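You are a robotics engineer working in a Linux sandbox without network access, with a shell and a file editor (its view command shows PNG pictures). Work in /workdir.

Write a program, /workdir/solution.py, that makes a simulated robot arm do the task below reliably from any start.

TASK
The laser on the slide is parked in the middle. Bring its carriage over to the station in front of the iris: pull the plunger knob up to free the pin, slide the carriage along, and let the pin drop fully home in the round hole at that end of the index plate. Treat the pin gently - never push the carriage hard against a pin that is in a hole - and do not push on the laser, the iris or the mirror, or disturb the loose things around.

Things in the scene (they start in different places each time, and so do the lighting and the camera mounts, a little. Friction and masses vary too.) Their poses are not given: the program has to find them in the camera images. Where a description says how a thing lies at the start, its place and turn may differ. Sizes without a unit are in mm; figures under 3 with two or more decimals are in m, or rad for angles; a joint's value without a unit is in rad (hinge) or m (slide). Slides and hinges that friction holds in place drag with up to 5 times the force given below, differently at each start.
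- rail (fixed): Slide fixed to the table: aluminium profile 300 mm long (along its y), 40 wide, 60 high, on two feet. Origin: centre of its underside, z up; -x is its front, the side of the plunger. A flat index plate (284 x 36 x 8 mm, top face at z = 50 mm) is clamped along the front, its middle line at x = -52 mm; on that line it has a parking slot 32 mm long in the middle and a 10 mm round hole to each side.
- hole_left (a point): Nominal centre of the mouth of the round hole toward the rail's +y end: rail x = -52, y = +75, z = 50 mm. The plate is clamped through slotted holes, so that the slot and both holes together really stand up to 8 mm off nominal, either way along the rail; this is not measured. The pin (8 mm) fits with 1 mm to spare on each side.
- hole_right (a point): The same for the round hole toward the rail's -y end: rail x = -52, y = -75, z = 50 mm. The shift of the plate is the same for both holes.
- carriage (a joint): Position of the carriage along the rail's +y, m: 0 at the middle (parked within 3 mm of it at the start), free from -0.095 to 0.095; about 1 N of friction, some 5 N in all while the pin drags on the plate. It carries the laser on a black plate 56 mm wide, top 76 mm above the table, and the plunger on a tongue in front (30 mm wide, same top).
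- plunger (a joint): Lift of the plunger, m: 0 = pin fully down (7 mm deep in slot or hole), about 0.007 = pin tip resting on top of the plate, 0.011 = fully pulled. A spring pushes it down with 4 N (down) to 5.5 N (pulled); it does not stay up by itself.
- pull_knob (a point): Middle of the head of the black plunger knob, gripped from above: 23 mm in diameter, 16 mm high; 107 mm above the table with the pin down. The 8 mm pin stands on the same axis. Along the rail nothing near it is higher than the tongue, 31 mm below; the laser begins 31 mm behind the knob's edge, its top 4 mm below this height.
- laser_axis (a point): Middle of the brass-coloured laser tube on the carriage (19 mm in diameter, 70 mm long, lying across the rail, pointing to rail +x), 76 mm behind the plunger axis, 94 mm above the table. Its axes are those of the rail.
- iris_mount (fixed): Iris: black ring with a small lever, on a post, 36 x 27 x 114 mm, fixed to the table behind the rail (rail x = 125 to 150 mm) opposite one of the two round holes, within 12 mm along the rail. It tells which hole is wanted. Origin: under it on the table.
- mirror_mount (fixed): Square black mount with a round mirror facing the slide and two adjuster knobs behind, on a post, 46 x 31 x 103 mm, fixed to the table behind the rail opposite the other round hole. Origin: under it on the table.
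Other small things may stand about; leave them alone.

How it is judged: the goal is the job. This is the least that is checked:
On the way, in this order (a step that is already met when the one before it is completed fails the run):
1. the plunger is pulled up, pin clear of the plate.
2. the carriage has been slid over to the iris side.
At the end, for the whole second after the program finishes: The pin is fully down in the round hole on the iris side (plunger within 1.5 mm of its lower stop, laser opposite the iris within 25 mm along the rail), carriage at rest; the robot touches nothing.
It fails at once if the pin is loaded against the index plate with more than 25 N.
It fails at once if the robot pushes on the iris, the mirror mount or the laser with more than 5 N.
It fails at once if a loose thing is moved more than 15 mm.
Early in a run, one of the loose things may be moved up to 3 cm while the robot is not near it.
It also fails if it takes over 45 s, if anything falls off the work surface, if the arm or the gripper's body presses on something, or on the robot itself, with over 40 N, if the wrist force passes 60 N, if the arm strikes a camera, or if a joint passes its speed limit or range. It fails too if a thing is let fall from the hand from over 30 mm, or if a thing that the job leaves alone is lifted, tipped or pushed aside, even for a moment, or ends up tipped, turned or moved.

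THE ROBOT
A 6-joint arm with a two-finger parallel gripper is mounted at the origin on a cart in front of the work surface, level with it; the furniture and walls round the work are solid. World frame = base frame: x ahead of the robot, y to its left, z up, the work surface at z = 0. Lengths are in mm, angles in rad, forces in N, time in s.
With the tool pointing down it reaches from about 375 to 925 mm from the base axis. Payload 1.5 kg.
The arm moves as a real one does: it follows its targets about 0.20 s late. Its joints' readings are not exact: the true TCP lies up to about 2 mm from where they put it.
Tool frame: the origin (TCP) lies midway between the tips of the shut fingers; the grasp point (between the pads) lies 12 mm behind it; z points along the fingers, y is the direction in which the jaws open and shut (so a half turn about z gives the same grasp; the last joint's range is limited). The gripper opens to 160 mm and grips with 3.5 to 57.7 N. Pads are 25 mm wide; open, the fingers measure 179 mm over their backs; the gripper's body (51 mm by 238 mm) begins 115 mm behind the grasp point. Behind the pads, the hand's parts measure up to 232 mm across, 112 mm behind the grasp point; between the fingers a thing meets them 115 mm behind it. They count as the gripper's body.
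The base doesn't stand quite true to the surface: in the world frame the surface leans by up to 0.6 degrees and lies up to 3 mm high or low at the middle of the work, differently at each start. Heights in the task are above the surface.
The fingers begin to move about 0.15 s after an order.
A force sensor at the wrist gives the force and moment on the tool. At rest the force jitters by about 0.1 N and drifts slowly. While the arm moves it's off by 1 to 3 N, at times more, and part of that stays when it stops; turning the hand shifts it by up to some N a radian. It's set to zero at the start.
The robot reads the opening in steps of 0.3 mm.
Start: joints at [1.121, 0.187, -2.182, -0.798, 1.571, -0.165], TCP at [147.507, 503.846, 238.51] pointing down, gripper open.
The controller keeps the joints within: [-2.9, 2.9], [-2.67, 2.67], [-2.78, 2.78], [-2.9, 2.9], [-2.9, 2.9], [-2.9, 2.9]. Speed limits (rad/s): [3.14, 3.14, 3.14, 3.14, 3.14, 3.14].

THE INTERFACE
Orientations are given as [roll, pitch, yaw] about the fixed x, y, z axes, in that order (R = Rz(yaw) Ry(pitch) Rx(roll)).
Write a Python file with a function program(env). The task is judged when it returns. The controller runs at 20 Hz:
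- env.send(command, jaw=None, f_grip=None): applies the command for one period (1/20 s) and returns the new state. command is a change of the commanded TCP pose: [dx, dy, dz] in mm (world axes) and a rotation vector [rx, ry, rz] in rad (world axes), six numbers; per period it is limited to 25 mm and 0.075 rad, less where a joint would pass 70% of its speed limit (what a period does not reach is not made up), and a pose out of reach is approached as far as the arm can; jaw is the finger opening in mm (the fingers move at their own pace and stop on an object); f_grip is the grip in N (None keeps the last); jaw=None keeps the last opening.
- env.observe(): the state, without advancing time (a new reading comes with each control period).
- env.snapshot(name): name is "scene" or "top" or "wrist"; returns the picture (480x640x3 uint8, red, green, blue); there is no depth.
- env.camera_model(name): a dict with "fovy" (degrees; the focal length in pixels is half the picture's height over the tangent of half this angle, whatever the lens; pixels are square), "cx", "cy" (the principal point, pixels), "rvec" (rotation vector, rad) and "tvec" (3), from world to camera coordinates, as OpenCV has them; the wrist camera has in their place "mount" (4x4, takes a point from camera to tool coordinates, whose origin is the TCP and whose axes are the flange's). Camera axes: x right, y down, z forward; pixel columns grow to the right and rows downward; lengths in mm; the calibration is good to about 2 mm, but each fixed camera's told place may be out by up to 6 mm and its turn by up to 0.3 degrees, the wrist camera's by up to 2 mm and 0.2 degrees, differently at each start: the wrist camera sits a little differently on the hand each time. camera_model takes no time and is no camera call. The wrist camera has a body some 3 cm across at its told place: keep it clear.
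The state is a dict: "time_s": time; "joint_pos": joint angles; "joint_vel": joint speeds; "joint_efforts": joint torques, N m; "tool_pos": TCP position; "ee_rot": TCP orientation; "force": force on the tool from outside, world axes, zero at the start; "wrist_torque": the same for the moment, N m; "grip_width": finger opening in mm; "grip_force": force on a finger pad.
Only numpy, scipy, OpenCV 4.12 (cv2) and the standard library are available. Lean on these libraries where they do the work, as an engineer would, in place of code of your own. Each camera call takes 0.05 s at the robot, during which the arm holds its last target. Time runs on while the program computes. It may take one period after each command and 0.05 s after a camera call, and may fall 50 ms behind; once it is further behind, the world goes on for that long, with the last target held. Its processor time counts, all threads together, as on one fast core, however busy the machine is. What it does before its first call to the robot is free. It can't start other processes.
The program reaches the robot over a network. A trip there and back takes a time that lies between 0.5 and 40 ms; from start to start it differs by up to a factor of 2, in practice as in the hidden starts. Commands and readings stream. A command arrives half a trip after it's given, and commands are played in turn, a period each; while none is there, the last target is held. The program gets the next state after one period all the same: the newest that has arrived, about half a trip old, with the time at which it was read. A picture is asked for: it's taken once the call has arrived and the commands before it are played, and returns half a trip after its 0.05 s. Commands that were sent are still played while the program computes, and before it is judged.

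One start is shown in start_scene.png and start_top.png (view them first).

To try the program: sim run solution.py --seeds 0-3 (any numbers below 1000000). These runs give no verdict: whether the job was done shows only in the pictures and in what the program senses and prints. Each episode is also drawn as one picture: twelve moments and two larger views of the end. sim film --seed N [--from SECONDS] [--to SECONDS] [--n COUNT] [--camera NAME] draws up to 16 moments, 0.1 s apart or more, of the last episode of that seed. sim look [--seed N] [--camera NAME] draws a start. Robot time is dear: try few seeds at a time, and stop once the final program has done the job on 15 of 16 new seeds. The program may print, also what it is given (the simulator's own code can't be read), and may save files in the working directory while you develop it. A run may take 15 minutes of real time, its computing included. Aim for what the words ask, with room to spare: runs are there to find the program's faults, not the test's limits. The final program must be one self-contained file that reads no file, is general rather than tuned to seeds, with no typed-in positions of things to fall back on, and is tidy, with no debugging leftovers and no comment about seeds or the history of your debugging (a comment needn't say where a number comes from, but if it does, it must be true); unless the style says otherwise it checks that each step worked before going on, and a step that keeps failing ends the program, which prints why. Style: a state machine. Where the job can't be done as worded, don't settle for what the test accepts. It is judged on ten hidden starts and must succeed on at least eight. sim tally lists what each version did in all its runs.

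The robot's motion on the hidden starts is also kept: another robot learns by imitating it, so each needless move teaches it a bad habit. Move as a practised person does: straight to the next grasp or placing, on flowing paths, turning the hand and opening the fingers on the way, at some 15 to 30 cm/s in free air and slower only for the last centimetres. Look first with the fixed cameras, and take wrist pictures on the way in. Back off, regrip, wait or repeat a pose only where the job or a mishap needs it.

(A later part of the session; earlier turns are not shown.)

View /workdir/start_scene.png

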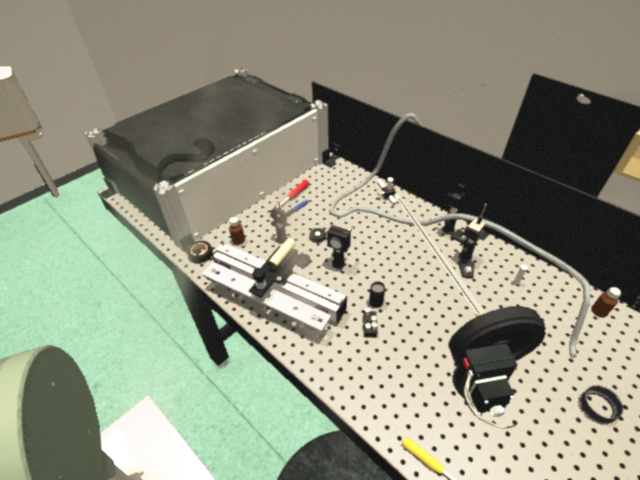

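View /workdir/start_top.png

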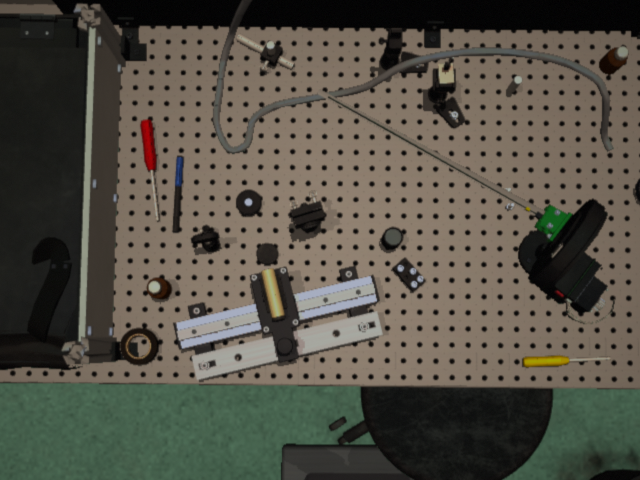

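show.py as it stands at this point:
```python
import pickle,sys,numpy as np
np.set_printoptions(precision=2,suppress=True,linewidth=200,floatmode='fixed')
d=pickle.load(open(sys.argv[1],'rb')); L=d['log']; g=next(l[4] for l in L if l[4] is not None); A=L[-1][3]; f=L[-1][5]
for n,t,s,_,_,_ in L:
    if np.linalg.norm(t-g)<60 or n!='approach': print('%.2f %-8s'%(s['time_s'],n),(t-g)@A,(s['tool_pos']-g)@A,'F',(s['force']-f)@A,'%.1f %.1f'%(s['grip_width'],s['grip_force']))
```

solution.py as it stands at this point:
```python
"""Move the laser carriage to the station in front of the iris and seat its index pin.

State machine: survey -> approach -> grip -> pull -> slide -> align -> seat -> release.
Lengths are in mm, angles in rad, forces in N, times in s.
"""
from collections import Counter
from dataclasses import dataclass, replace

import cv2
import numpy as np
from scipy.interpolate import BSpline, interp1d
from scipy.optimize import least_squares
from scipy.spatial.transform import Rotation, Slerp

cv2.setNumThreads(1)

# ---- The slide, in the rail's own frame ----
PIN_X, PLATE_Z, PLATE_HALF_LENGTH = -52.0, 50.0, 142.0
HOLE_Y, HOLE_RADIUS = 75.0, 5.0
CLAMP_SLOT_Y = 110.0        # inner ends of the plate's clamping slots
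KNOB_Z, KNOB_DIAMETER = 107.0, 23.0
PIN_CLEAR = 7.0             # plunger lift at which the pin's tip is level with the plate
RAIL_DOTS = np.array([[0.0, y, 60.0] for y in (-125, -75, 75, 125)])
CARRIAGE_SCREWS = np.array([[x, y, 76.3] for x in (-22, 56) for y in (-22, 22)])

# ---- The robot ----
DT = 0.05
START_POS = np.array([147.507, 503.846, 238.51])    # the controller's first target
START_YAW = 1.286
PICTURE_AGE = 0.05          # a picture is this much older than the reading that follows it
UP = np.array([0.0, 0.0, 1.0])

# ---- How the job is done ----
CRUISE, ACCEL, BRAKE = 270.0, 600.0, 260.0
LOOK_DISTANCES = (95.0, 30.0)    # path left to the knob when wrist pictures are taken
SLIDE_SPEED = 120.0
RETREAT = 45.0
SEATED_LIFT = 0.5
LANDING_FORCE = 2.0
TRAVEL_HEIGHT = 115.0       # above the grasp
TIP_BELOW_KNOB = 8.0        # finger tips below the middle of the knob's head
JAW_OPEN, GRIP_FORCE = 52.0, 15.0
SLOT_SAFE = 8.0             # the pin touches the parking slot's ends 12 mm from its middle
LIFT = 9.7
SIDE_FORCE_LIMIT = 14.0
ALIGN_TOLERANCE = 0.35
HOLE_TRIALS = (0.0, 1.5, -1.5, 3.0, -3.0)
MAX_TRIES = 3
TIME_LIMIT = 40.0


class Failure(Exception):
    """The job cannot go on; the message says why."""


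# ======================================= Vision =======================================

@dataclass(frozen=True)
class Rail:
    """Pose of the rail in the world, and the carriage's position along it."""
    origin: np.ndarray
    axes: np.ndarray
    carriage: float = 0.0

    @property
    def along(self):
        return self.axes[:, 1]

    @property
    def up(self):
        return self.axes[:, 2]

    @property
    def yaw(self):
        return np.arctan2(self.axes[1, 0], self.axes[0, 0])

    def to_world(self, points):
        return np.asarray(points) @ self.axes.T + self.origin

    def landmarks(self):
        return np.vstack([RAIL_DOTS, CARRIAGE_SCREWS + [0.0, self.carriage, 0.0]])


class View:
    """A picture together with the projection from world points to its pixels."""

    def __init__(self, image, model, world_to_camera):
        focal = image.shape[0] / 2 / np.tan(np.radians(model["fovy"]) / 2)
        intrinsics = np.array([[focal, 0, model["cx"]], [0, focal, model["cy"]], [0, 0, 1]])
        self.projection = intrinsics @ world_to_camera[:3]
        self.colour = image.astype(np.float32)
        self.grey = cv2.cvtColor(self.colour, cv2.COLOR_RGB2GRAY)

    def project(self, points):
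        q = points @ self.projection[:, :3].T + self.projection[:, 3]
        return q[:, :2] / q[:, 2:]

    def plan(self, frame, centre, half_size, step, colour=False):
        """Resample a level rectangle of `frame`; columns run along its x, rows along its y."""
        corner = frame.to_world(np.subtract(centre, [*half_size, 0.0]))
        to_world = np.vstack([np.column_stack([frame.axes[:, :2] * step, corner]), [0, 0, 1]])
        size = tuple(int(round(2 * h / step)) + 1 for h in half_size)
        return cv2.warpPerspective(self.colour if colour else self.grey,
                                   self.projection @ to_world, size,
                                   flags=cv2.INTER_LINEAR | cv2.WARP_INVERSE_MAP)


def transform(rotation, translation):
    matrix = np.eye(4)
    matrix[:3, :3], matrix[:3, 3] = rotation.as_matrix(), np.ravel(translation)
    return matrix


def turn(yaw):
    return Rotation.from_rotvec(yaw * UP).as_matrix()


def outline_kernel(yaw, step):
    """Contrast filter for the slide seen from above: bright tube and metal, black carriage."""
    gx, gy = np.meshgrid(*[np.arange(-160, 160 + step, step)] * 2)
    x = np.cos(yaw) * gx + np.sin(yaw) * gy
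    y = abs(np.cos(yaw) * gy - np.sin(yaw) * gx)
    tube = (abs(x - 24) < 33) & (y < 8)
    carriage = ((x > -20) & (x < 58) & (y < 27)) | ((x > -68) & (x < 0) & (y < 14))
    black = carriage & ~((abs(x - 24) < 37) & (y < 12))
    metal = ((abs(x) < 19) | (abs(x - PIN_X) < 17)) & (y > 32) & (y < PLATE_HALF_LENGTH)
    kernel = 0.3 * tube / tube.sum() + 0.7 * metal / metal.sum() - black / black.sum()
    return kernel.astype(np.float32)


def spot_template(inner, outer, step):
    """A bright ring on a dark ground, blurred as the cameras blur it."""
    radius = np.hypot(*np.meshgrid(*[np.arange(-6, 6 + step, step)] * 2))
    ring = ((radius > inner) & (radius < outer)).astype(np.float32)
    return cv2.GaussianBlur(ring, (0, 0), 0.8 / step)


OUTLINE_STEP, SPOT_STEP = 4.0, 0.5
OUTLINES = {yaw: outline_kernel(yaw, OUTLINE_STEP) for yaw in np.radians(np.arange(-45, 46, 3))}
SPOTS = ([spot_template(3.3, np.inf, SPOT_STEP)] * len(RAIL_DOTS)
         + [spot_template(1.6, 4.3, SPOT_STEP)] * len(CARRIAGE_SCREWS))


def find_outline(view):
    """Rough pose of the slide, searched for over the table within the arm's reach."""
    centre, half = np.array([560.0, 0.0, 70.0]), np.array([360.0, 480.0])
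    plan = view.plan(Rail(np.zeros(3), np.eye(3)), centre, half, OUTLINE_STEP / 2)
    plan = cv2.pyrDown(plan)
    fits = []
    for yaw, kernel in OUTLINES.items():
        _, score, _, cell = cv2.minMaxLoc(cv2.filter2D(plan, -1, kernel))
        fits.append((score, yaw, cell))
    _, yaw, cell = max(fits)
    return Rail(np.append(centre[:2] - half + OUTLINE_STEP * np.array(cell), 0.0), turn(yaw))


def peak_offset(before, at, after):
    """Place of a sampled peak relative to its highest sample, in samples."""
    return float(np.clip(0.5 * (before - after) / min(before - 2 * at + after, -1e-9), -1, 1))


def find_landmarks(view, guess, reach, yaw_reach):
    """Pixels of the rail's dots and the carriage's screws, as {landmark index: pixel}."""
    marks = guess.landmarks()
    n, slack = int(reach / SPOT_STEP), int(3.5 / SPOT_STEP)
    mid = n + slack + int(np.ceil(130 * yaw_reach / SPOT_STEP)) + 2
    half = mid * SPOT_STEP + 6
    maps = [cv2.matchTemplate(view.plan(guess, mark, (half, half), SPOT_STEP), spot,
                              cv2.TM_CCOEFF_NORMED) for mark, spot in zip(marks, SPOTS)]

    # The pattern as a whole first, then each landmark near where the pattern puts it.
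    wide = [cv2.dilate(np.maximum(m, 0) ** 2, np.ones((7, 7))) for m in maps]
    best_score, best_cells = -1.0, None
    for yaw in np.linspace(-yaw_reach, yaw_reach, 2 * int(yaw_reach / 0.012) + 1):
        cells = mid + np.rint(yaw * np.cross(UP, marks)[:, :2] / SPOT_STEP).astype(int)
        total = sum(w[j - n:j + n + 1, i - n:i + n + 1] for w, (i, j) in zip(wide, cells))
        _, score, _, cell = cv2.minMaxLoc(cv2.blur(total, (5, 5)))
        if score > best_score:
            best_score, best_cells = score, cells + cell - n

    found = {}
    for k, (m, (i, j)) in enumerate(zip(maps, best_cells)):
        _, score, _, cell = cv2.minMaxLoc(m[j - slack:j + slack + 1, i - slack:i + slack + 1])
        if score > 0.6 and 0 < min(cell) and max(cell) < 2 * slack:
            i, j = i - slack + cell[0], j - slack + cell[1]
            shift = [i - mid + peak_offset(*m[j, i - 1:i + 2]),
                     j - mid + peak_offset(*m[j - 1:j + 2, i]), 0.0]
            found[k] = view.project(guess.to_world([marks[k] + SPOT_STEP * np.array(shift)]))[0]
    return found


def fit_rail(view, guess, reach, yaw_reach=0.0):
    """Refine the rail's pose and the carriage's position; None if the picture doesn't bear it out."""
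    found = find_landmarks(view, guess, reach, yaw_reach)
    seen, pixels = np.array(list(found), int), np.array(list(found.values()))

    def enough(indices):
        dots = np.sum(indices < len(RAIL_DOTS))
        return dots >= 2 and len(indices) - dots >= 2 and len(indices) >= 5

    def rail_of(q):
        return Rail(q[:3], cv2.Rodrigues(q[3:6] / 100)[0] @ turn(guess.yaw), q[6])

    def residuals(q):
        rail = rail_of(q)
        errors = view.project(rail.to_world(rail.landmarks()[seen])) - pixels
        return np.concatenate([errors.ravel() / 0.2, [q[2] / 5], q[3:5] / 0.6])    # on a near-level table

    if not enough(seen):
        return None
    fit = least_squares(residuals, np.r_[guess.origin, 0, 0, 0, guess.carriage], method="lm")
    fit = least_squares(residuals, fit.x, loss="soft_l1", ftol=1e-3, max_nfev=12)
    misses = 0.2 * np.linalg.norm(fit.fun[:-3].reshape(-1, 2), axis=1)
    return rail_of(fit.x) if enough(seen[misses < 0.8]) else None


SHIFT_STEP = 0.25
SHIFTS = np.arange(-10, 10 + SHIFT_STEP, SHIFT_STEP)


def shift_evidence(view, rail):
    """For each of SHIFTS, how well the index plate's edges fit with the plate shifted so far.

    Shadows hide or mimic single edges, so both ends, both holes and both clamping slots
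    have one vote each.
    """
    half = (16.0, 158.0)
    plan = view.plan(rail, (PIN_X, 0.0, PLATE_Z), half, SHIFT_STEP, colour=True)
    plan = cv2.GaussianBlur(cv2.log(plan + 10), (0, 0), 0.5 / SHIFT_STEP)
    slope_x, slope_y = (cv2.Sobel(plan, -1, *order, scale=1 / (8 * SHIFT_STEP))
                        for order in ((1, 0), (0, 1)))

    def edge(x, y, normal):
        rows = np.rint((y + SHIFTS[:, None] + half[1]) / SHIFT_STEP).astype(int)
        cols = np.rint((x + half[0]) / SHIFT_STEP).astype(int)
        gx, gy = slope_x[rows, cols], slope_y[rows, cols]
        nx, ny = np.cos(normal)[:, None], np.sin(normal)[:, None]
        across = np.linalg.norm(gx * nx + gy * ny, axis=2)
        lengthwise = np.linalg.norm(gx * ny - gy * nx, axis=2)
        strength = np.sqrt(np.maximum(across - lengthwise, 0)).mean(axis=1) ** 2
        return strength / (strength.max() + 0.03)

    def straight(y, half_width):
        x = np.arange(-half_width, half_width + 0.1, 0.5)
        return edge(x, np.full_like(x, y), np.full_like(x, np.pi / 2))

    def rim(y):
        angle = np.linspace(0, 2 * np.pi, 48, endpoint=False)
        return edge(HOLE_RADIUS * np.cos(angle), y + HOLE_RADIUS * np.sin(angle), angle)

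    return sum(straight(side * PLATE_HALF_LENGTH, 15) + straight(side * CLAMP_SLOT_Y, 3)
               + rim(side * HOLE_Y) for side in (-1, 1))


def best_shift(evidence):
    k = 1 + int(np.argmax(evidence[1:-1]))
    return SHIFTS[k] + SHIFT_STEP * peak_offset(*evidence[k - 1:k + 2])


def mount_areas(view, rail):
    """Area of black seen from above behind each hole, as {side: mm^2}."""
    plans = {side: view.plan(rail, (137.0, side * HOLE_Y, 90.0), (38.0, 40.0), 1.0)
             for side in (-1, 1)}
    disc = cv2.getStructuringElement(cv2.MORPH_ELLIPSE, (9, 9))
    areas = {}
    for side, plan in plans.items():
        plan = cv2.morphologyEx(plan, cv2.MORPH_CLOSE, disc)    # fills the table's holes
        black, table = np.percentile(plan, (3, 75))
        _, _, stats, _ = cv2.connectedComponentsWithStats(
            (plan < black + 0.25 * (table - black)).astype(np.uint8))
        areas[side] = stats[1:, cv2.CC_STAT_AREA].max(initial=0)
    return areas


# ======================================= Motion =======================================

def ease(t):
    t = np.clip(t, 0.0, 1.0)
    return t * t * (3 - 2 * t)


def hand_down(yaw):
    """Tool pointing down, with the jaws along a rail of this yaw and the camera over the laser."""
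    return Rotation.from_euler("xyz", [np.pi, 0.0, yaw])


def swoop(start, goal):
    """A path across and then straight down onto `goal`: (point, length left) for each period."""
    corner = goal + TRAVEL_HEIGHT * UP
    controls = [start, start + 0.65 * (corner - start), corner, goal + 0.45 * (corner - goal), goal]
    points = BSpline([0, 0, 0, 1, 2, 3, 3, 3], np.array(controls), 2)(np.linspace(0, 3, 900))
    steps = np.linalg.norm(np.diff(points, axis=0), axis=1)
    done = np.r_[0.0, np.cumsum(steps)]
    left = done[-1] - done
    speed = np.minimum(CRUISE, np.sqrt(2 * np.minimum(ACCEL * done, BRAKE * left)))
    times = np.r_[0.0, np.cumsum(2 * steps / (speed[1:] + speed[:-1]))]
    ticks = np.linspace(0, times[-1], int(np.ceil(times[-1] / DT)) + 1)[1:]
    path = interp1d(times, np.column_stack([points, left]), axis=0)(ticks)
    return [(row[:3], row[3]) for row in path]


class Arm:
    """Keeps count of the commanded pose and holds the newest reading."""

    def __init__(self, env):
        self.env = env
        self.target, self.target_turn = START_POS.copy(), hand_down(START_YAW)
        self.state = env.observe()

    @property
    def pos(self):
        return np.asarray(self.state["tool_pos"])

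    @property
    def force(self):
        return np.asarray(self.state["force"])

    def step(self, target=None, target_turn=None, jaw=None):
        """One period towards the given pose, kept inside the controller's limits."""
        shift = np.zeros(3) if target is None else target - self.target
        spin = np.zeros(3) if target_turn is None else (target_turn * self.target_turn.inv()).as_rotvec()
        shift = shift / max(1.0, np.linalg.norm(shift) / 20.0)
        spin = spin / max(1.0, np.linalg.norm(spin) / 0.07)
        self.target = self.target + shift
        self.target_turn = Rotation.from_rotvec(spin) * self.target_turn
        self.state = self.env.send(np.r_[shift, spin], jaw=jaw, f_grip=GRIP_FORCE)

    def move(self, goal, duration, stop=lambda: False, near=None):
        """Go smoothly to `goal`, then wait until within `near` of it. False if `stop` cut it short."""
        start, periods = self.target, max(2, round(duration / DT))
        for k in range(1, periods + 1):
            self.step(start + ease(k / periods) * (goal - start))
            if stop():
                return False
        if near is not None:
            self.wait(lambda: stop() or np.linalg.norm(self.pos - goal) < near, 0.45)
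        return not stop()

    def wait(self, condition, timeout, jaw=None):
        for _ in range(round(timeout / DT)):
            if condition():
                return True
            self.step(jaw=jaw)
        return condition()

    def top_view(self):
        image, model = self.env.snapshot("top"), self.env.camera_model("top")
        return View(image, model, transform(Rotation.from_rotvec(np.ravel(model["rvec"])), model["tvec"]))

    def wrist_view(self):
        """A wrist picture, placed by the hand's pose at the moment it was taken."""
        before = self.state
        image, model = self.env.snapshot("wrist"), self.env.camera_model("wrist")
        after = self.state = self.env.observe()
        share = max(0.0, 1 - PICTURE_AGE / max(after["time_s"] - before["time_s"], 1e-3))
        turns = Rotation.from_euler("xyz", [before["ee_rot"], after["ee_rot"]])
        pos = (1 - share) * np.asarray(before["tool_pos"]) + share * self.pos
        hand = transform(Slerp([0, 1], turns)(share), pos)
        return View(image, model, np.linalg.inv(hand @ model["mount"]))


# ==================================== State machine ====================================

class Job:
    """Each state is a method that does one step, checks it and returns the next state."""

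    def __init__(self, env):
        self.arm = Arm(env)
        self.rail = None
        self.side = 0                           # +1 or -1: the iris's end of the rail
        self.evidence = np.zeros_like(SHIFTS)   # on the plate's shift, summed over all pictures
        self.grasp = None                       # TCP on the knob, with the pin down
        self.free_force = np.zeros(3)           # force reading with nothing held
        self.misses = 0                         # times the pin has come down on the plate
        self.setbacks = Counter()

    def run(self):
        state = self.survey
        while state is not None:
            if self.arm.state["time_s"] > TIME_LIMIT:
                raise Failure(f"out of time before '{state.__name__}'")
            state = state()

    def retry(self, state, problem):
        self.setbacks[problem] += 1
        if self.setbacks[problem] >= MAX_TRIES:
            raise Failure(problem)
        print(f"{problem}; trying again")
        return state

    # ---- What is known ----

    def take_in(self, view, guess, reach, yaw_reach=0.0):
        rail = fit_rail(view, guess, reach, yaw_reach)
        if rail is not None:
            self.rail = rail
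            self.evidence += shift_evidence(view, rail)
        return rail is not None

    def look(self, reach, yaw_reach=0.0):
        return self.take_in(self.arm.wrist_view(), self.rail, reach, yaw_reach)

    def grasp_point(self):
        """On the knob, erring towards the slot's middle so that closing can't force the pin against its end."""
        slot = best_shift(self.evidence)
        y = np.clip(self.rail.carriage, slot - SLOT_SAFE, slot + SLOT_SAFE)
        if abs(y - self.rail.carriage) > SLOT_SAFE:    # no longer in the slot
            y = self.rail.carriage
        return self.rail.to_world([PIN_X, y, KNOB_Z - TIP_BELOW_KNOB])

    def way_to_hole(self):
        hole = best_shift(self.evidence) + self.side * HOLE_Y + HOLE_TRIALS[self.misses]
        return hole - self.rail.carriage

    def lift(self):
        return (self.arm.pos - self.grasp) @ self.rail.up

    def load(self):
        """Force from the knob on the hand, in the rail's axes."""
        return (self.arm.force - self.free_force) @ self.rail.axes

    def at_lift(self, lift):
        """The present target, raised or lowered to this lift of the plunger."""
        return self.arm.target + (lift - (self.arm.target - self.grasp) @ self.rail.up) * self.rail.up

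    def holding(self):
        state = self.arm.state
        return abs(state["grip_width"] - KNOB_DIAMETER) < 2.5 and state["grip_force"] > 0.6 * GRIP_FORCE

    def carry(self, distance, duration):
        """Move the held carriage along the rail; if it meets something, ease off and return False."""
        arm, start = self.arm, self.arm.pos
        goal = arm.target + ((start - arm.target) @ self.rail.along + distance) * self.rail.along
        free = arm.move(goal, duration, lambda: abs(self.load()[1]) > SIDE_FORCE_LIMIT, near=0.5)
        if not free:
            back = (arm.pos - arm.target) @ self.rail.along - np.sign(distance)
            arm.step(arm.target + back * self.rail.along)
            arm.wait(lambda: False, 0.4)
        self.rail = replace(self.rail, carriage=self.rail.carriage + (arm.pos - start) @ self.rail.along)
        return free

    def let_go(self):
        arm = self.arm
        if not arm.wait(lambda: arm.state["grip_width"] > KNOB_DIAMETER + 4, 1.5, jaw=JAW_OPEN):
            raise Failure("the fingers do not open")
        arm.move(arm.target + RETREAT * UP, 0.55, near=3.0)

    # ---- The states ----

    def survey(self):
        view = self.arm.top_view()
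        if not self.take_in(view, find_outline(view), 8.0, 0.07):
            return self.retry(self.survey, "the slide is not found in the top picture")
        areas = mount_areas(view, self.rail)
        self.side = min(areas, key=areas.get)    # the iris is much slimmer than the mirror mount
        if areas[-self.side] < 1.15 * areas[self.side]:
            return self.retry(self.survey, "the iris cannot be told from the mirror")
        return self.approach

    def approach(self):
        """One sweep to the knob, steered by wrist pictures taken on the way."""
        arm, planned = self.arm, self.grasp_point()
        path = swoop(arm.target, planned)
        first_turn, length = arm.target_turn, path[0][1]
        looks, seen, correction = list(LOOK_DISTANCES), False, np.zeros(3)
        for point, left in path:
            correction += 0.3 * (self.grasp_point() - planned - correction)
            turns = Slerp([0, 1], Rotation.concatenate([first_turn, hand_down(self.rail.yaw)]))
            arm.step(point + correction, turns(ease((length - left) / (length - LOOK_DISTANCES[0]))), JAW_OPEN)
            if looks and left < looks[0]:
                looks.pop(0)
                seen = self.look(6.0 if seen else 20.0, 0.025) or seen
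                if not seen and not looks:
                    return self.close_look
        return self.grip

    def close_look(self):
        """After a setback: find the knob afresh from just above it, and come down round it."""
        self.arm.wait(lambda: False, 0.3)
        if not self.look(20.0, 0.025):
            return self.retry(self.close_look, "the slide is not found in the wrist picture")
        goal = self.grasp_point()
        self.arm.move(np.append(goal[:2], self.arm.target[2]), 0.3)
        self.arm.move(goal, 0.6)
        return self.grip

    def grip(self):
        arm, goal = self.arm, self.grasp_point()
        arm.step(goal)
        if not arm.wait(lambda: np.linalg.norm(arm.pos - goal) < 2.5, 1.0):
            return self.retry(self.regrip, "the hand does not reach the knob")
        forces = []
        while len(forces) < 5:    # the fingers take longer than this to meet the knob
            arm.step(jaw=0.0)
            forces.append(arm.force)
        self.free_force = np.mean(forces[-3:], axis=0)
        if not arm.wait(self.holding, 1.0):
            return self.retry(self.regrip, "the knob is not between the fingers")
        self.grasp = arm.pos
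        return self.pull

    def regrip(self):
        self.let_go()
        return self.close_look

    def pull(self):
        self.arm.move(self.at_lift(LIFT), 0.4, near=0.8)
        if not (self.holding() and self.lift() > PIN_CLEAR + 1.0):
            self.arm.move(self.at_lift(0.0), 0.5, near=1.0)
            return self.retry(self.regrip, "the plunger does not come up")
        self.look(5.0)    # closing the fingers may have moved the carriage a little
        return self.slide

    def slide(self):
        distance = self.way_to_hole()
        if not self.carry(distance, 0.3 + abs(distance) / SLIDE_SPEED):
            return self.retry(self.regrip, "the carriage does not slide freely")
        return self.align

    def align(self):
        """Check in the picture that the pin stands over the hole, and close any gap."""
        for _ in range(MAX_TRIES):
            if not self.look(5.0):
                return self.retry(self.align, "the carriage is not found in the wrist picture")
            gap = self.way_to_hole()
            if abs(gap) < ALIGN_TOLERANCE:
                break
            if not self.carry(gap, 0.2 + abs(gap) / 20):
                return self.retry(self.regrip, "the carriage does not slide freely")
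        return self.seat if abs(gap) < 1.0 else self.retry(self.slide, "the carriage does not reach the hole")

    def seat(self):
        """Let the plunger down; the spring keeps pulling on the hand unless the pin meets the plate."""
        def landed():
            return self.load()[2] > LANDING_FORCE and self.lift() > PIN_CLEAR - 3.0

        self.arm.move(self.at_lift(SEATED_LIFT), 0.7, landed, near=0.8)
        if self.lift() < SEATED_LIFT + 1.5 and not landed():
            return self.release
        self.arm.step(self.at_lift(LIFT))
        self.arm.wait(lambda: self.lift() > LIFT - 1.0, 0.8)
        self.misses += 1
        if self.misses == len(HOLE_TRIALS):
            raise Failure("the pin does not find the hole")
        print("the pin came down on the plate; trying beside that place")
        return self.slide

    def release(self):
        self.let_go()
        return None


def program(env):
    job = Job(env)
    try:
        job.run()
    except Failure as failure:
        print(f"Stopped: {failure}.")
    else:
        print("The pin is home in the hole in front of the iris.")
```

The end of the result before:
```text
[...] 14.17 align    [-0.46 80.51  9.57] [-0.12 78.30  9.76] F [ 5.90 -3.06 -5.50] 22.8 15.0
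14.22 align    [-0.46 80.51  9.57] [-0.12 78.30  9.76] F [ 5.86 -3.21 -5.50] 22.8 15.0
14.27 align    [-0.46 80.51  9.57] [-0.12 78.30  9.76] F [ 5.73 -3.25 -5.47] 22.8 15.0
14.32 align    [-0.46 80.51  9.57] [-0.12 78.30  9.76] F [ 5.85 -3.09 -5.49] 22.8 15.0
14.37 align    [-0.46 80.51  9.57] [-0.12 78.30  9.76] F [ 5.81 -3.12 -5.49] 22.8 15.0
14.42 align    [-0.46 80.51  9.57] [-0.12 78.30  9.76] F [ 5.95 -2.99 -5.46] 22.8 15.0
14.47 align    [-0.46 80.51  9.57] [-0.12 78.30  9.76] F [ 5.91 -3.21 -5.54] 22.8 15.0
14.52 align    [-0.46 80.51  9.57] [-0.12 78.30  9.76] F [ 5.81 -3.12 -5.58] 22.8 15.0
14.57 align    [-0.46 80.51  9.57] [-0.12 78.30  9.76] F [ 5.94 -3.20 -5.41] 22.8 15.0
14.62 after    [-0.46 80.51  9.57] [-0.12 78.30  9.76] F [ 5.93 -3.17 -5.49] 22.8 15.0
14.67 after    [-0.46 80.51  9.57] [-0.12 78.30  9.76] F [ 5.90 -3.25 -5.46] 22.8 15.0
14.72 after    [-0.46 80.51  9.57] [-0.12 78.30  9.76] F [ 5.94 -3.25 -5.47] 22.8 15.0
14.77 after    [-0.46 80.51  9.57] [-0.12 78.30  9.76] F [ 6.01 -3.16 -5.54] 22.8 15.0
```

```bash
cd /workdir; cat > f.py <<'E'
import pickle,numpy as np
from scipy.optimize import least_squares
np.set_printoptions(precision=2,suppress=True,linewidth=200)
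def model(u,q):
    d=np.interp(np.arange(len(u))-q[0],np.arange(len(u)),u); y=np.zeros(len(u)); x=0
    for i in range(len(u)): x+=q[1]*(d[i]-x); y[i]=x
    return y
for f in ('p_476_164','p_480_84'):
    L=pickle.load(open(f'data/{f}.pkl','rb'))['log'][-33:]
    u=np.array([c[1] for c,s in L]); y=np.array([s['tool_pos'][1] for c,s in L]); u-=u[0]; y-=y[0]
    r=least_squares(lambda q:model(u,q)-y,[2.5,.5]); print(r.x,r.fun)
import glob
L=pickle.load(open(glob.glob('data/r_*')[0],'rb'))['log']; i=[l[0] for l in L].index('slide'); L=L[i-1:i+28]
u=np.array([l[1]@l[3][:,1] for l in L]); y=np.array([l[2]['tool_pos']@l[3][:,1] for l in L]); u-=u[0]; y-=y[0]
print(model(u,r.x)-y); print(model(u,[3,.6])-y)
E
python3 f.py
```

```text
[2.74 0.45] [ 0.   -0.    0.   -0.    0.02  0.07  0.12  0.13  0.12  0.08  0.03 -0.02 -0.06 -0.08 -0.09 -0.09 -0.07 -0.05 -0.02  0.02  0.08  0.19  0.3   0.37  0.4   0.4   0.37  0.33  0.28  0.23  0.18  0.14  0.11]
[2.74 0.45] [ 0.   -0.   -0.01 -0.03 -0.    0.04  0.09  0.1   0.11  0.08  0.03 -0.   -0.06 -0.07 -0.09 -0.08 -0.06 -0.04 -0.01  0.02  0.06  0.14  0.24  0.31  0.36  0.37  0.36  0.32  0.28  0.23  0.19  0.14  0.11]
[ 0.   -0.26 -0.27 -0.17  0.37  1.54  2.43  2.41  2.63  2.9   2.98  3.1   3.21  3.25  3.28  3.28  3.24  3.17  3.07  2.93  2.77  2.56  2.36  2.24  2.18  2.15  2.16  2.17  2.18]
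[ 0.   -0.26 -0.27 -0.27  0.22  1.44  2.48  2.68  3.14  3.67  3.99  4.33  4.62  4.81  4.95  5.02  5.02  4.95  4.81  4.59  4.3   3.94  3.45  2.97  2.64  2.42  2.32  2.26  2.23]
```

```bash
cd /workdir; python3 - <<'E'
s=open('solution.py').read()
def rep(a,b):
    global s
    assert s.count(a)==1,a; s=s.replace(a,b)
def between(a,b,new):
    global s
    i=s.index(a); j=s.index(b,i); s=s[:i]+new+s[j:]
rep("PICTURE_AGE =","LAG_PERIODS, LAG_RATE = 3, 0.46    # the unloaded arm follows with a delay and a first-order lag\nPICTURE_AGE =")
rep("    return t * t * (3 - 2 * t)\n","    return t * t * (3 - 2 * t)\n")
rep("    def wait(self, condition",'''    def drag(self, direction, distance, duration, stop):
        """Go `distance` along `direction` against friction. False if `stop` cut it short.

        The arm gives way under load, so the target leads by the amount that the hand has
        fallen behind an unloaded arm.
        """
        start, unloaded = self.pos @ direction, self.target @ direction
        sent = [unloaded] * LAG_PERIODS
        lead = 0.8 * np.sign(distance) * abs(unloaded - start)
        periods = round(duration / DT)
        for k in range(1, periods + round(1.0 / DT)):
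            sent.append(start + distance * ease(k / periods) + lead)
            before = self.pos @ direction
            self.step(self.target + (sent[-1] - sent[-2]) * direction)
            now = self.pos @ direction
            if stop():
                self.step(self.target + (now - np.sign(distance) - sent[-1]) * direction)
                return False
            if k > periods and abs(start + distance - now) < 0.3 and abs(now - before) < 0.15:
                break
            unloaded += LAG_RATE * (sent[-1 - LAG_PERIODS] - unloaded)
            lead += 0.5 * (unloaded - now - lead)
        return True

    def wait(self, condition''')
between("    def at_lift","    def holding",'''    def at_lift(self, lift):
        """Target for this lift of the plunger that puts no push on the carriage along the rail."""
        change = [0.0, (self.arm.pos - self.arm.target) @ self.rail.along,
                  lift - (self.arm.target - self.grasp) @ self.rail.up]
        return self.arm.target + self.rail.axes @ change

''')
between("    def carry","    def let_go",'''    def carry(self, distance):
        """Move the held carriage along the rail; False if it met something."""
        start, along = self.arm.pos, self.rail.along
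        free = self.arm.drag(along, distance, 0.25 + abs(distance) / SLIDE_SPEED,
                             lambda: abs(self.load()[1]) > SIDE_FORCE_LIMIT)
        self.rail = replace(self.rail, carriage=self.rail.carriage + (self.arm.pos - start) @ along)
        return free

''')
between("    def grip(self)","    def regrip",'''    def grip(self):
        arm, goal = self.arm, self.grasp_point()
        if not arm.wait(lambda: np.linalg.norm(arm.pos - goal) < 9.0, 1.0):
            return self.retry(self.regrip, "the hand does not reach the knob")
        forces = []
        for _ in range(6):    # the arm comes to rest before the fingers meet the knob
            arm.step(goal, jaw=0.0)
            forces.append(arm.force)
        self.free_force = np.mean(forces[-2:], axis=0)
        if not arm.wait(self.holding, 1.0):
            return self.retry(self.regrip, "the knob is not between the fingers")
        self.grasp = arm.pos
        return self.pull

''')
between("    def pull(self)","    def align",'''    def pull(self):
        def pin_clear():
            return self.holding() and self.lift() > PIN_CLEAR + 1.2 and self.load()[2] < -SPRING_FELT

        self.arm.move(self.at_lift(LIFT), 0.35)
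        self.look(5.0)    # closing the fingers may have moved the carriage a little
        if not self.arm.wait(pin_clear, 1.0):
            self.arm.move(self.at_lift(0.0), 0.5, near=1.0)
            return self.retry(self.regrip, "the plunger does not come up")
        return self.slide

    def slide(self):
        if not self.carry(self.way_to_hole()):
            return self.retry(self.regrip, "the carriage does not slide freely")
        return self.align

''')
between("    def align","    def seat",'''    def align(self):
        """Check in the picture that the pin stands over the hole."""
        if not self.look(5.0):
            return self.retry(self.align, "the carriage is not found in the wrist picture")
        if abs(self.way_to_hole()) > ALIGN_TOLERANCE:
            return self.retry(self.slide, f"the carriage is off its mark (trial {self.misses + 1})")
        return self.seat

''')
rep("LANDING_FORCE = 2.0","SPRING_FELT, LANDING_FORCE = 1.5, 2.0")
rep("ALIGN_TOLERANCE = 0.35","ALIGN_TOLERANCE = 0.5")
rep("MAX_TRIES = 3","MAX_TRIES = 4")
open('solution.py','w').write(s)
E
cat solution.py wrap.py > dev.py; rm data/r_*; sim run dev.py --seeds 0-1; python3 show.py $(ls data/r_* | head -1) | tail -n +12
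```

```text
seed 0: ran (9.05 s, 0.1 s of it while the program computed)
  peaks (forces smoothed over 0.04 s; joint_speed as a share of its limit): {'wrist_N': 9.68, 'joint_speed': 0.26}
  printed:
    0.00 survey True [474.9 163.8   4.8] yaw 0.1142 c -2.20 s 3.20 (3.20) gap 5.39
    2.17 approach True [469.3 164.5   2.6] yaw 0.1221 c -2.25 s 3.31 (3.47) gap 80.57
    2.64 approach True [469.4 164.2   3.7] yaw 0.1219 c -2.17 s 3.38 (3.51) gap 80.55
    3.91 pull True [469.5 164.1   3.7] yaw 0.1217 c -2.18 s 3.42 (3.49) gap 80.59
    5.38 align True [469.6 163.9   3.2] yaw 0.1221 c 78.32 s 3.41 (3.39) gap 0.09
    done side 1
    7.74 after True [469.6 164.1   3.2] yaw 0.1220 c 78.51 s 3.37 (3.20) gap -0.14
seed 1: ran (9.23 s, 0.09 s of it while the program computed)
  peaks (forces smoothed over 0.04 s; joint_speed as a share of its limit): {'wrist_N': 9.76, 'joint_speed': 0.25}
  printed:
    0.00 survey True [481.3  86.8  -2.7] yaw 0.2218 c -0.70 s 4.48 (4.48) gap 5.18
    2.42 approach True [ 4.833e+02  8.240e+01 -2.000e-01] yaw 0.2259 c -0.72 s 4.44 (4.41) gap 80.16
    2.88 approach True [483.4  82.3   0.8] yaw 0.2256 c -0.74 s 4.46 (4.49) gap 80.20
    4.15 pull True [483.5  82.1   0.8] yaw 0.2257 c -0.11 s 4.51 (4.58) gap 79.62
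    5.61 align True [4.837e+02 8.190e+01 4.000e-01] yaw 0.2256 c 79.51 s 4.52 (4.58) gap 0.02
    done side 1
    7.92 after True [4.837e+02 8.200e+01 2.000e-01] yaw 0.2254 c 79.54 s 4.52 (4.51) gap -0.02
seed 0 drawn, picture: /workdir/pics/film_7_0.png
seed 1 drawn, picture: /workdir/pics/film_7_1.png
2 run
2.99 approach [-0.75  0.24  0.37] [ 0.55 -0.42 11.61] F [-0.21 -0.86 -0.20] 52.0 0.0
3.04 approach [-0.76  0.22 -0.54] [ 0.38 -0.48  8.23] F [-0.11  0.11  0.23] 52.0 0.0
3.09 approach [-0.76  0.21 -0.85] [ 0.31 -0.54  5.45] F [ 0.47  1.02 -0.15] 52.0 0.0
3.14 grip     [-0.76  0.19 -0.81] [ 0.13 -0.54  3.23] F [ 0.10  0.10 -0.37] 52.0 0.0
3.19 grip     [-0.76  0.19 -0.81] [-0.09 -0.56  1.59] F [-0.08 -0.34 -0.30] 52.0 0.0
3.24 grip     [-0.76  0.19 -0.81] [-0.22 -0.52  0.60] F [ 0.06 -0.05 -0.28] 52.0 0.0
3.29 grip     [-0.76  0.19 -0.81] [-0.20 -0.49  0.17] F [-0.04  0.10 -0.25] 49.8 0.0
3.34 grip     [-0.76  0.19 -0.81] [-0.08 -0.47  0.06] F [ 0.01 -0.07 -0.11] 42.4 0.0
3.39 grip     [-0.76  0.19 -0.81] [-0.00 -0.44  0.03] F [-0.01  0.07  0.11] 33.4 0.0
3.44 grip     [-0.76  0.19 -0.81] [-0.01 -0.36 -0.01] F [-0.02 -2.68  0.46] 23.4 1.7
3.49 grip     [-0.76  0.19 -0.81] [0.00 0.00 0.00] F [-0.14  1.17  0.66] 22.8 15.0
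3.54 pull     [-0.76  0.18 -0.23] [ 0.02 -0.00 -0.01] F [-0.54  0.58  1.74] 22.8 15.0
3.59 pull     [-0.76  0.16  1.27] [ 0.01  0.01 -0.02] F [-0.57  0.53  2.22] 22.8 15.0
3.64 pull     [-0.76  0.12  3.33] [ 0.01  0.01 -0.02] F [-0.46  0.26  1.93] 22.8 15.0
3.69 pull     [-0.77  0.08  5.56] [-0.09  0.01  0.02] F [ 1.85  0.28 -0.73] 22.8 15.0
3.74 pull     [-0.77  0.05  7.62] [-0.27  0.00  0.43] F [ 6.23  0.44 -5.36] 22.8 15.0
3.79 pull     [-0.77  0.02  9.12] [-0.31  0.01  1.80] F [ 7.09  0.19 -5.75] 22.8 15.0
3.84 pull     [-0.77  0.01  9.70] [-0.31  0.02  3.59] F [ 7.27  0.50 -6.01] 22.8 15.0
3.96 pull     [-0.77  0.01  9.70] [-0.28  0.03  7.69] F [ 5.90  0.66 -6.12] 22.8 15.0
4.01 pull     [-0.77  0.01  9.70] [-0.28  0.04  8.76] F [ 5.86  0.75 -5.81] 22.8 15.0
4.06 slide    [-0.77  0.77  9.70] [-0.28  0.04  9.36] F [ 5.92  0.38 -5.32] 22.8 15.0
4.11 slide    [-0.76  2.80  9.70] [-0.29  0.04  9.65] F [ 6.11  0.49 -5.50] 22.8 15.0
4.16 slide    [-0.76  5.99  9.70] [-0.29  0.04  9.77] F [ 6.07 -0.20 -5.56] 22.8 15.0
4.21 slide    [-0.76 10.19  9.70] [-0.30  0.09  9.79] F [ 6.33 -1.00 -5.45] 22.8 15.0
4.26 slide    [-0.76 15.36  9.70] [-0.30  0.20  9.77] F [ 6.35 -3.73 -5.28] 22.8 15.0
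4.31 slide    [-0.76 21.64  9.71] [-0.29  1.32  9.76] F [ 6.23 -5.37 -5.96] 22.8 15.0
4.36 slide    [-0.75 28.59  9.71] [-0.28  4.60  9.85] F [ 5.81 -4.55 -6.31] 22.8 15.0
4.41 slide    [-0.75 35.38  9.71] [-0.26  8.68 10.00] F [ 5.08 -3.74 -5.36] 22.8 15.0
4.46 slide    [-0.75 42.18  9.71] [-0.24 13.54 10.06] F [ 6.35 -4.70 -6.27] 22.8 15.0
4.51 slide    [-0.75 49.02  9.71] [-0.23 19.46 10.07] F [ 5.99 -4.53 -6.01] 22.8 15.0
4.56 slide    [-0.74 55.63  9.72] [-0.21 25.74 10.06] F [ 6.24 -3.39 -6.25] 22.8 15.0
4.61 slide    [-0.74 61.88  9.72] [-0.20 32.20 10.03] F [ 6.03 -4.26 -5.37] 22.8 15.0
4.66 slide    [-0.74 67.65  9.72] [-0.18 38.85 10.00] F [ 6.08 -5.13 -5.79] 22.8 15.0
4.71 slide    [-0.74 72.73  9.72] [-0.17 45.46  9.99] F [ 5.13 -4.91 -5.09] 22.8 15.0
4.76 slide    [-0.73 76.98  9.72] [-0.16 51.87  9.98] F [ 5.24 -4.64 -5.14] 22.8 15.0
4.81 slide    [-0.73 80.23  9.72] [-0.14 57.97  9.97] F [ 5.46 -4.55 -5.81] 22.8 15.0
4.86 slide    [-0.73 82.33  9.73] [-0.13 63.58  9.98] F [ 6.31 -4.18 -5.71] 22.8 15.0
4.91 slide    [-0.73 83.10  9.73] [-0.12 68.53  9.99] F [ 6.67 -3.50 -5.33] 22.8 15.0
4.96 slide    [-0.73 83.15  9.73] [-0.11 72.68 10.02] F [ 6.20 -2.86 -5.21] 22.8 15.0
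5.01 slide    [-0.73 83.20  9.73] [-0.11 75.87 10.05] F [ 6.63 -2.96 -5.54] 22.8 15.0
5.06 slide    [-0.73 83.24  9.73] [-0.10 77.98 10.07] F [ 6.16 -2.82 -5.87] 22.8 15.0
5.11 slide    [-0.73 83.26  9.73] [-0.10 79.18 10.07] F [ 5.81 -2.72 -5.77] 22.8 15.0
5.16 slide    [-0.73 83.25  9.73] [-0.11 79.84 10.06] F [ 5.83 -3.08 -6.02] 22.8 15.0
5.21 slide    [-0.73 83.24  9.73] [-0.11 80.21 10.06] F [ 6.37 -3.18 -5.65] 22.8 15.0
5.26 slide    [-0.73 83.23  9.73] [-0.11 80.40 10.05] F [ 6.35 -3.13 -5.37] 22.8 15.0
5.31 slide    [-0.73 83.24  9.73] [-0.11 80.49 10.04] F [ 6.37 -3.13 -5.62] 22.8 15.0
5.42 seat     [-0.73 83.20  9.59] [-0.10 80.55 10.03] F [ 6.29 -3.07 -5.50] 22.8 15.0
5.47 seat     [-0.73 83.09  9.21] [-0.11 80.56 10.03] F [ 6.28 -3.04 -5.46] 22.8 15.0
5.53 seat     [-0.73 82.92  8.64] [-0.11 80.56 10.01] F [ 6.28 -3.16 -5.33] 22.8 15.0
5.58 seat     [-0.73 82.70  7.90] [-0.11 80.56  9.90] F [ 6.46 -2.96 -5.23] 22.8 15.0
5.62 seat     [-0.73 82.45  7.04] [-0.12 80.56  9.64] F [ 6.51 -2.75 -5.04] 22.8 15.0
5.67 seat     [-0.73 82.17  6.09] [-0.10 80.56  9.27] F [ 6.41 -3.08 -4.69] 22.8 15.0
5.72 seat     [-0.73 81.89  5.11] [-0.06 80.63  8.73] F [ 5.63 -3.42 -4.43] 22.8 15.0
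5.78 seat     [-0.73 81.60  4.13] [-0.05 80.70  8.05] F [ 5.17 -3.15 -4.33] 22.8 15.0
5.83 seat     [-0.73 81.33  3.19] [-0.05 80.69  7.28] F [ 5.31 -3.03 -4.32] 22.8 15.0
5.88 seat     [-0.73 81.07  2.33] [-0.05 80.68  6.45] F [ 5.40 -2.76 -3.91] 22.8 15.0
5.92 seat     [-0.73 80.86  1.59] [-0.04 80.66  5.55] F [ 5.64 -2.17 -3.52] 22.8 15.0
5.97 seat     [-0.73 80.69  1.01] [-0.04 80.64  4.65] F [ 5.45 -1.98 -3.72] 22.8 15.0
6.03 seat     [-0.73 80.58  0.63] [-0.04 80.62  3.79] F [ 5.40 -1.03 -3.63] 22.8 15.0
6.08 seat     [-0.73 80.54  0.50] [-0.04 80.60  2.99] F [ 5.35 -0.55 -3.79] 22.8 15.0
6.12 seat     [-0.73 80.54  0.50] [-0.04 80.59  2.32] F [ 5.35 -0.32 -4.00] 22.8 15.0
6.17 seat     [-0.73 80.54  0.50] [-0.04 80.58  1.79] F [ 5.33 -0.29 -3.76] 22.8 15.0
6.22 seat     [-0.73 80.54  0.50] [-0.04 80.57  1.44] F [ 5.38 -0.37 -4.20] 22.8 15.0
6.28 seat     [-0.73 80.54  0.50] [-0.04 80.56  1.24] F [ 5.43 -0.06 -4.20] 22.8 15.0
6.33 seat     [-0.73 80.54  0.50] [-0.04 80.56  1.14] F [ 5.41 -0.20 -4.10] 22.8 15.0
6.38 seat     [-0.73 80.54  0.50] [-0.03 80.56  1.09] F [ 5.62  0.04 -4.42] 22.8 15.0
6.42 seat     [-0.73 80.54  0.50] [-0.03 80.56  1.07] F [ 5.38 -0.03 -4.42] 22.8 15.0
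6.47 seat     [-0.73 80.54  0.50] [-0.03 80.56  1.07] F [ 5.42  0.18 -4.12] 22.8 15.0
6.53 seat     [-0.73 80.54  0.50] [-0.03 80.56  1.07] F [ 5.36 -0.00 -4.35] 22.8 15.0
6.58 release  [-0.73 80.54  0.50] [-0.03 80.56  1.06] F [ 5.39 -0.03 -4.32] 22.8 15.0
6.62 release  [-0.73 80.54  0.50] [-0.03 80.56  1.06] F [ 5.30  0.02 -4.22] 22.8 15.0
6.67 release  [-0.73 80.54  0.50] [-0.03 80.56  1.06] F [ 5.38  0.01 -4.17] 22.8 15.0
6.72 release  [-0.73 80.54  0.50] [-0.57 81.00  0.89] F [0.80 0.38 0.36] 25.0 0.0
6.78 release  [-0.73 80.54  0.50] [-1.61 81.27  0.44] F [-0.88  0.63 -0.68] 32.1 0.0
6.83 release  [-0.73 80.55  1.55] [-1.53 80.86  0.41] F [ 0.33 -0.42 -0.09] 41.4 0.0
6.88 release  [-0.73 80.57  4.42] [-1.55 80.96  0.41] F [-0.01  0.29  0.01] 48.1 0.0
6.92 release  [-0.74 80.61  8.72] [-1.59 80.80  0.37] F [-0.25  0.41  0.02] 50.7 0.0
6.97 release  [-0.74 80.65 14.02] [-2.01 80.49  0.49] F [ 0.43  0.19 -0.40] 51.7 0.0
7.03 release  [-0.74 80.70 19.94] [-3.04 80.17  1.50] F [-0.26 -0.32 -1.21] 51.7 0.0
7.08 release  [-0.74 80.75 26.06] [-3.34 80.10  4.22] F [-0.31  0.11 -0.84] 52.0 0.0
7.12 release  [-0.75 80.80 31.98] [-2.79 80.19  8.72] F [-0.39  0.52  0.17] 52.0 0.0
7.17 release  [-0.75 80.85 37.28] [-2.19 80.39 14.11] F [-0.31  0.79  0.16] 52.0 0.0
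7.22 release  [-0.75 80.88 41.58] [-1.89 80.49 19.81] F [ 0.22  0.40 -0.41] 52.0 0.0
7.28 release  [-0.75 80.91 44.45] [-1.66 80.64 25.67] F [-0.32 -0.19 -0.71] 52.0 0.0
7.33 release  [-0.75 80.92 45.50] [-1.37 80.75 31.37] F [0.84 0.39 0.14] 52.0 0.0
7.38 release  [-0.75 80.92 45.50] [-1.05 80.89 36.51] F [0.52 0.26 0.32] 52.0 0.0
7.42 release  [-0.75 80.92 45.50] [-0.73 81.02 40.68] F [-0.55  0.70  0.91] 52.0 0.0
7.47 release  [-0.75 80.92 45.50] [-0.52 81.09 43.43] F [-0.07  0.54  0.79] 52.0 0.0
7.53 after    [-0.75 80.92 45.50] [-0.63 81.04 44.64] F [0.29 0.42 0.40] 52.0 0.0
7.58 after    [-0.75 80.92 45.50] [-1.04 80.94 44.82] F [ 0.31  0.33 -0.26] 52.0 0.0
7.62 after    [-0.75 80.92 45.50] [-1.43 80.88 44.64] F [-0.06  0.32 -0.61] 52.0 0.0
7.67 after    [-0.75 80.92 45.50] [-1.61 80.80 44.47] F [-0.08  0.29 -0.33] 52.0 0.0
```

View /workdir/pics/film_7_1.png

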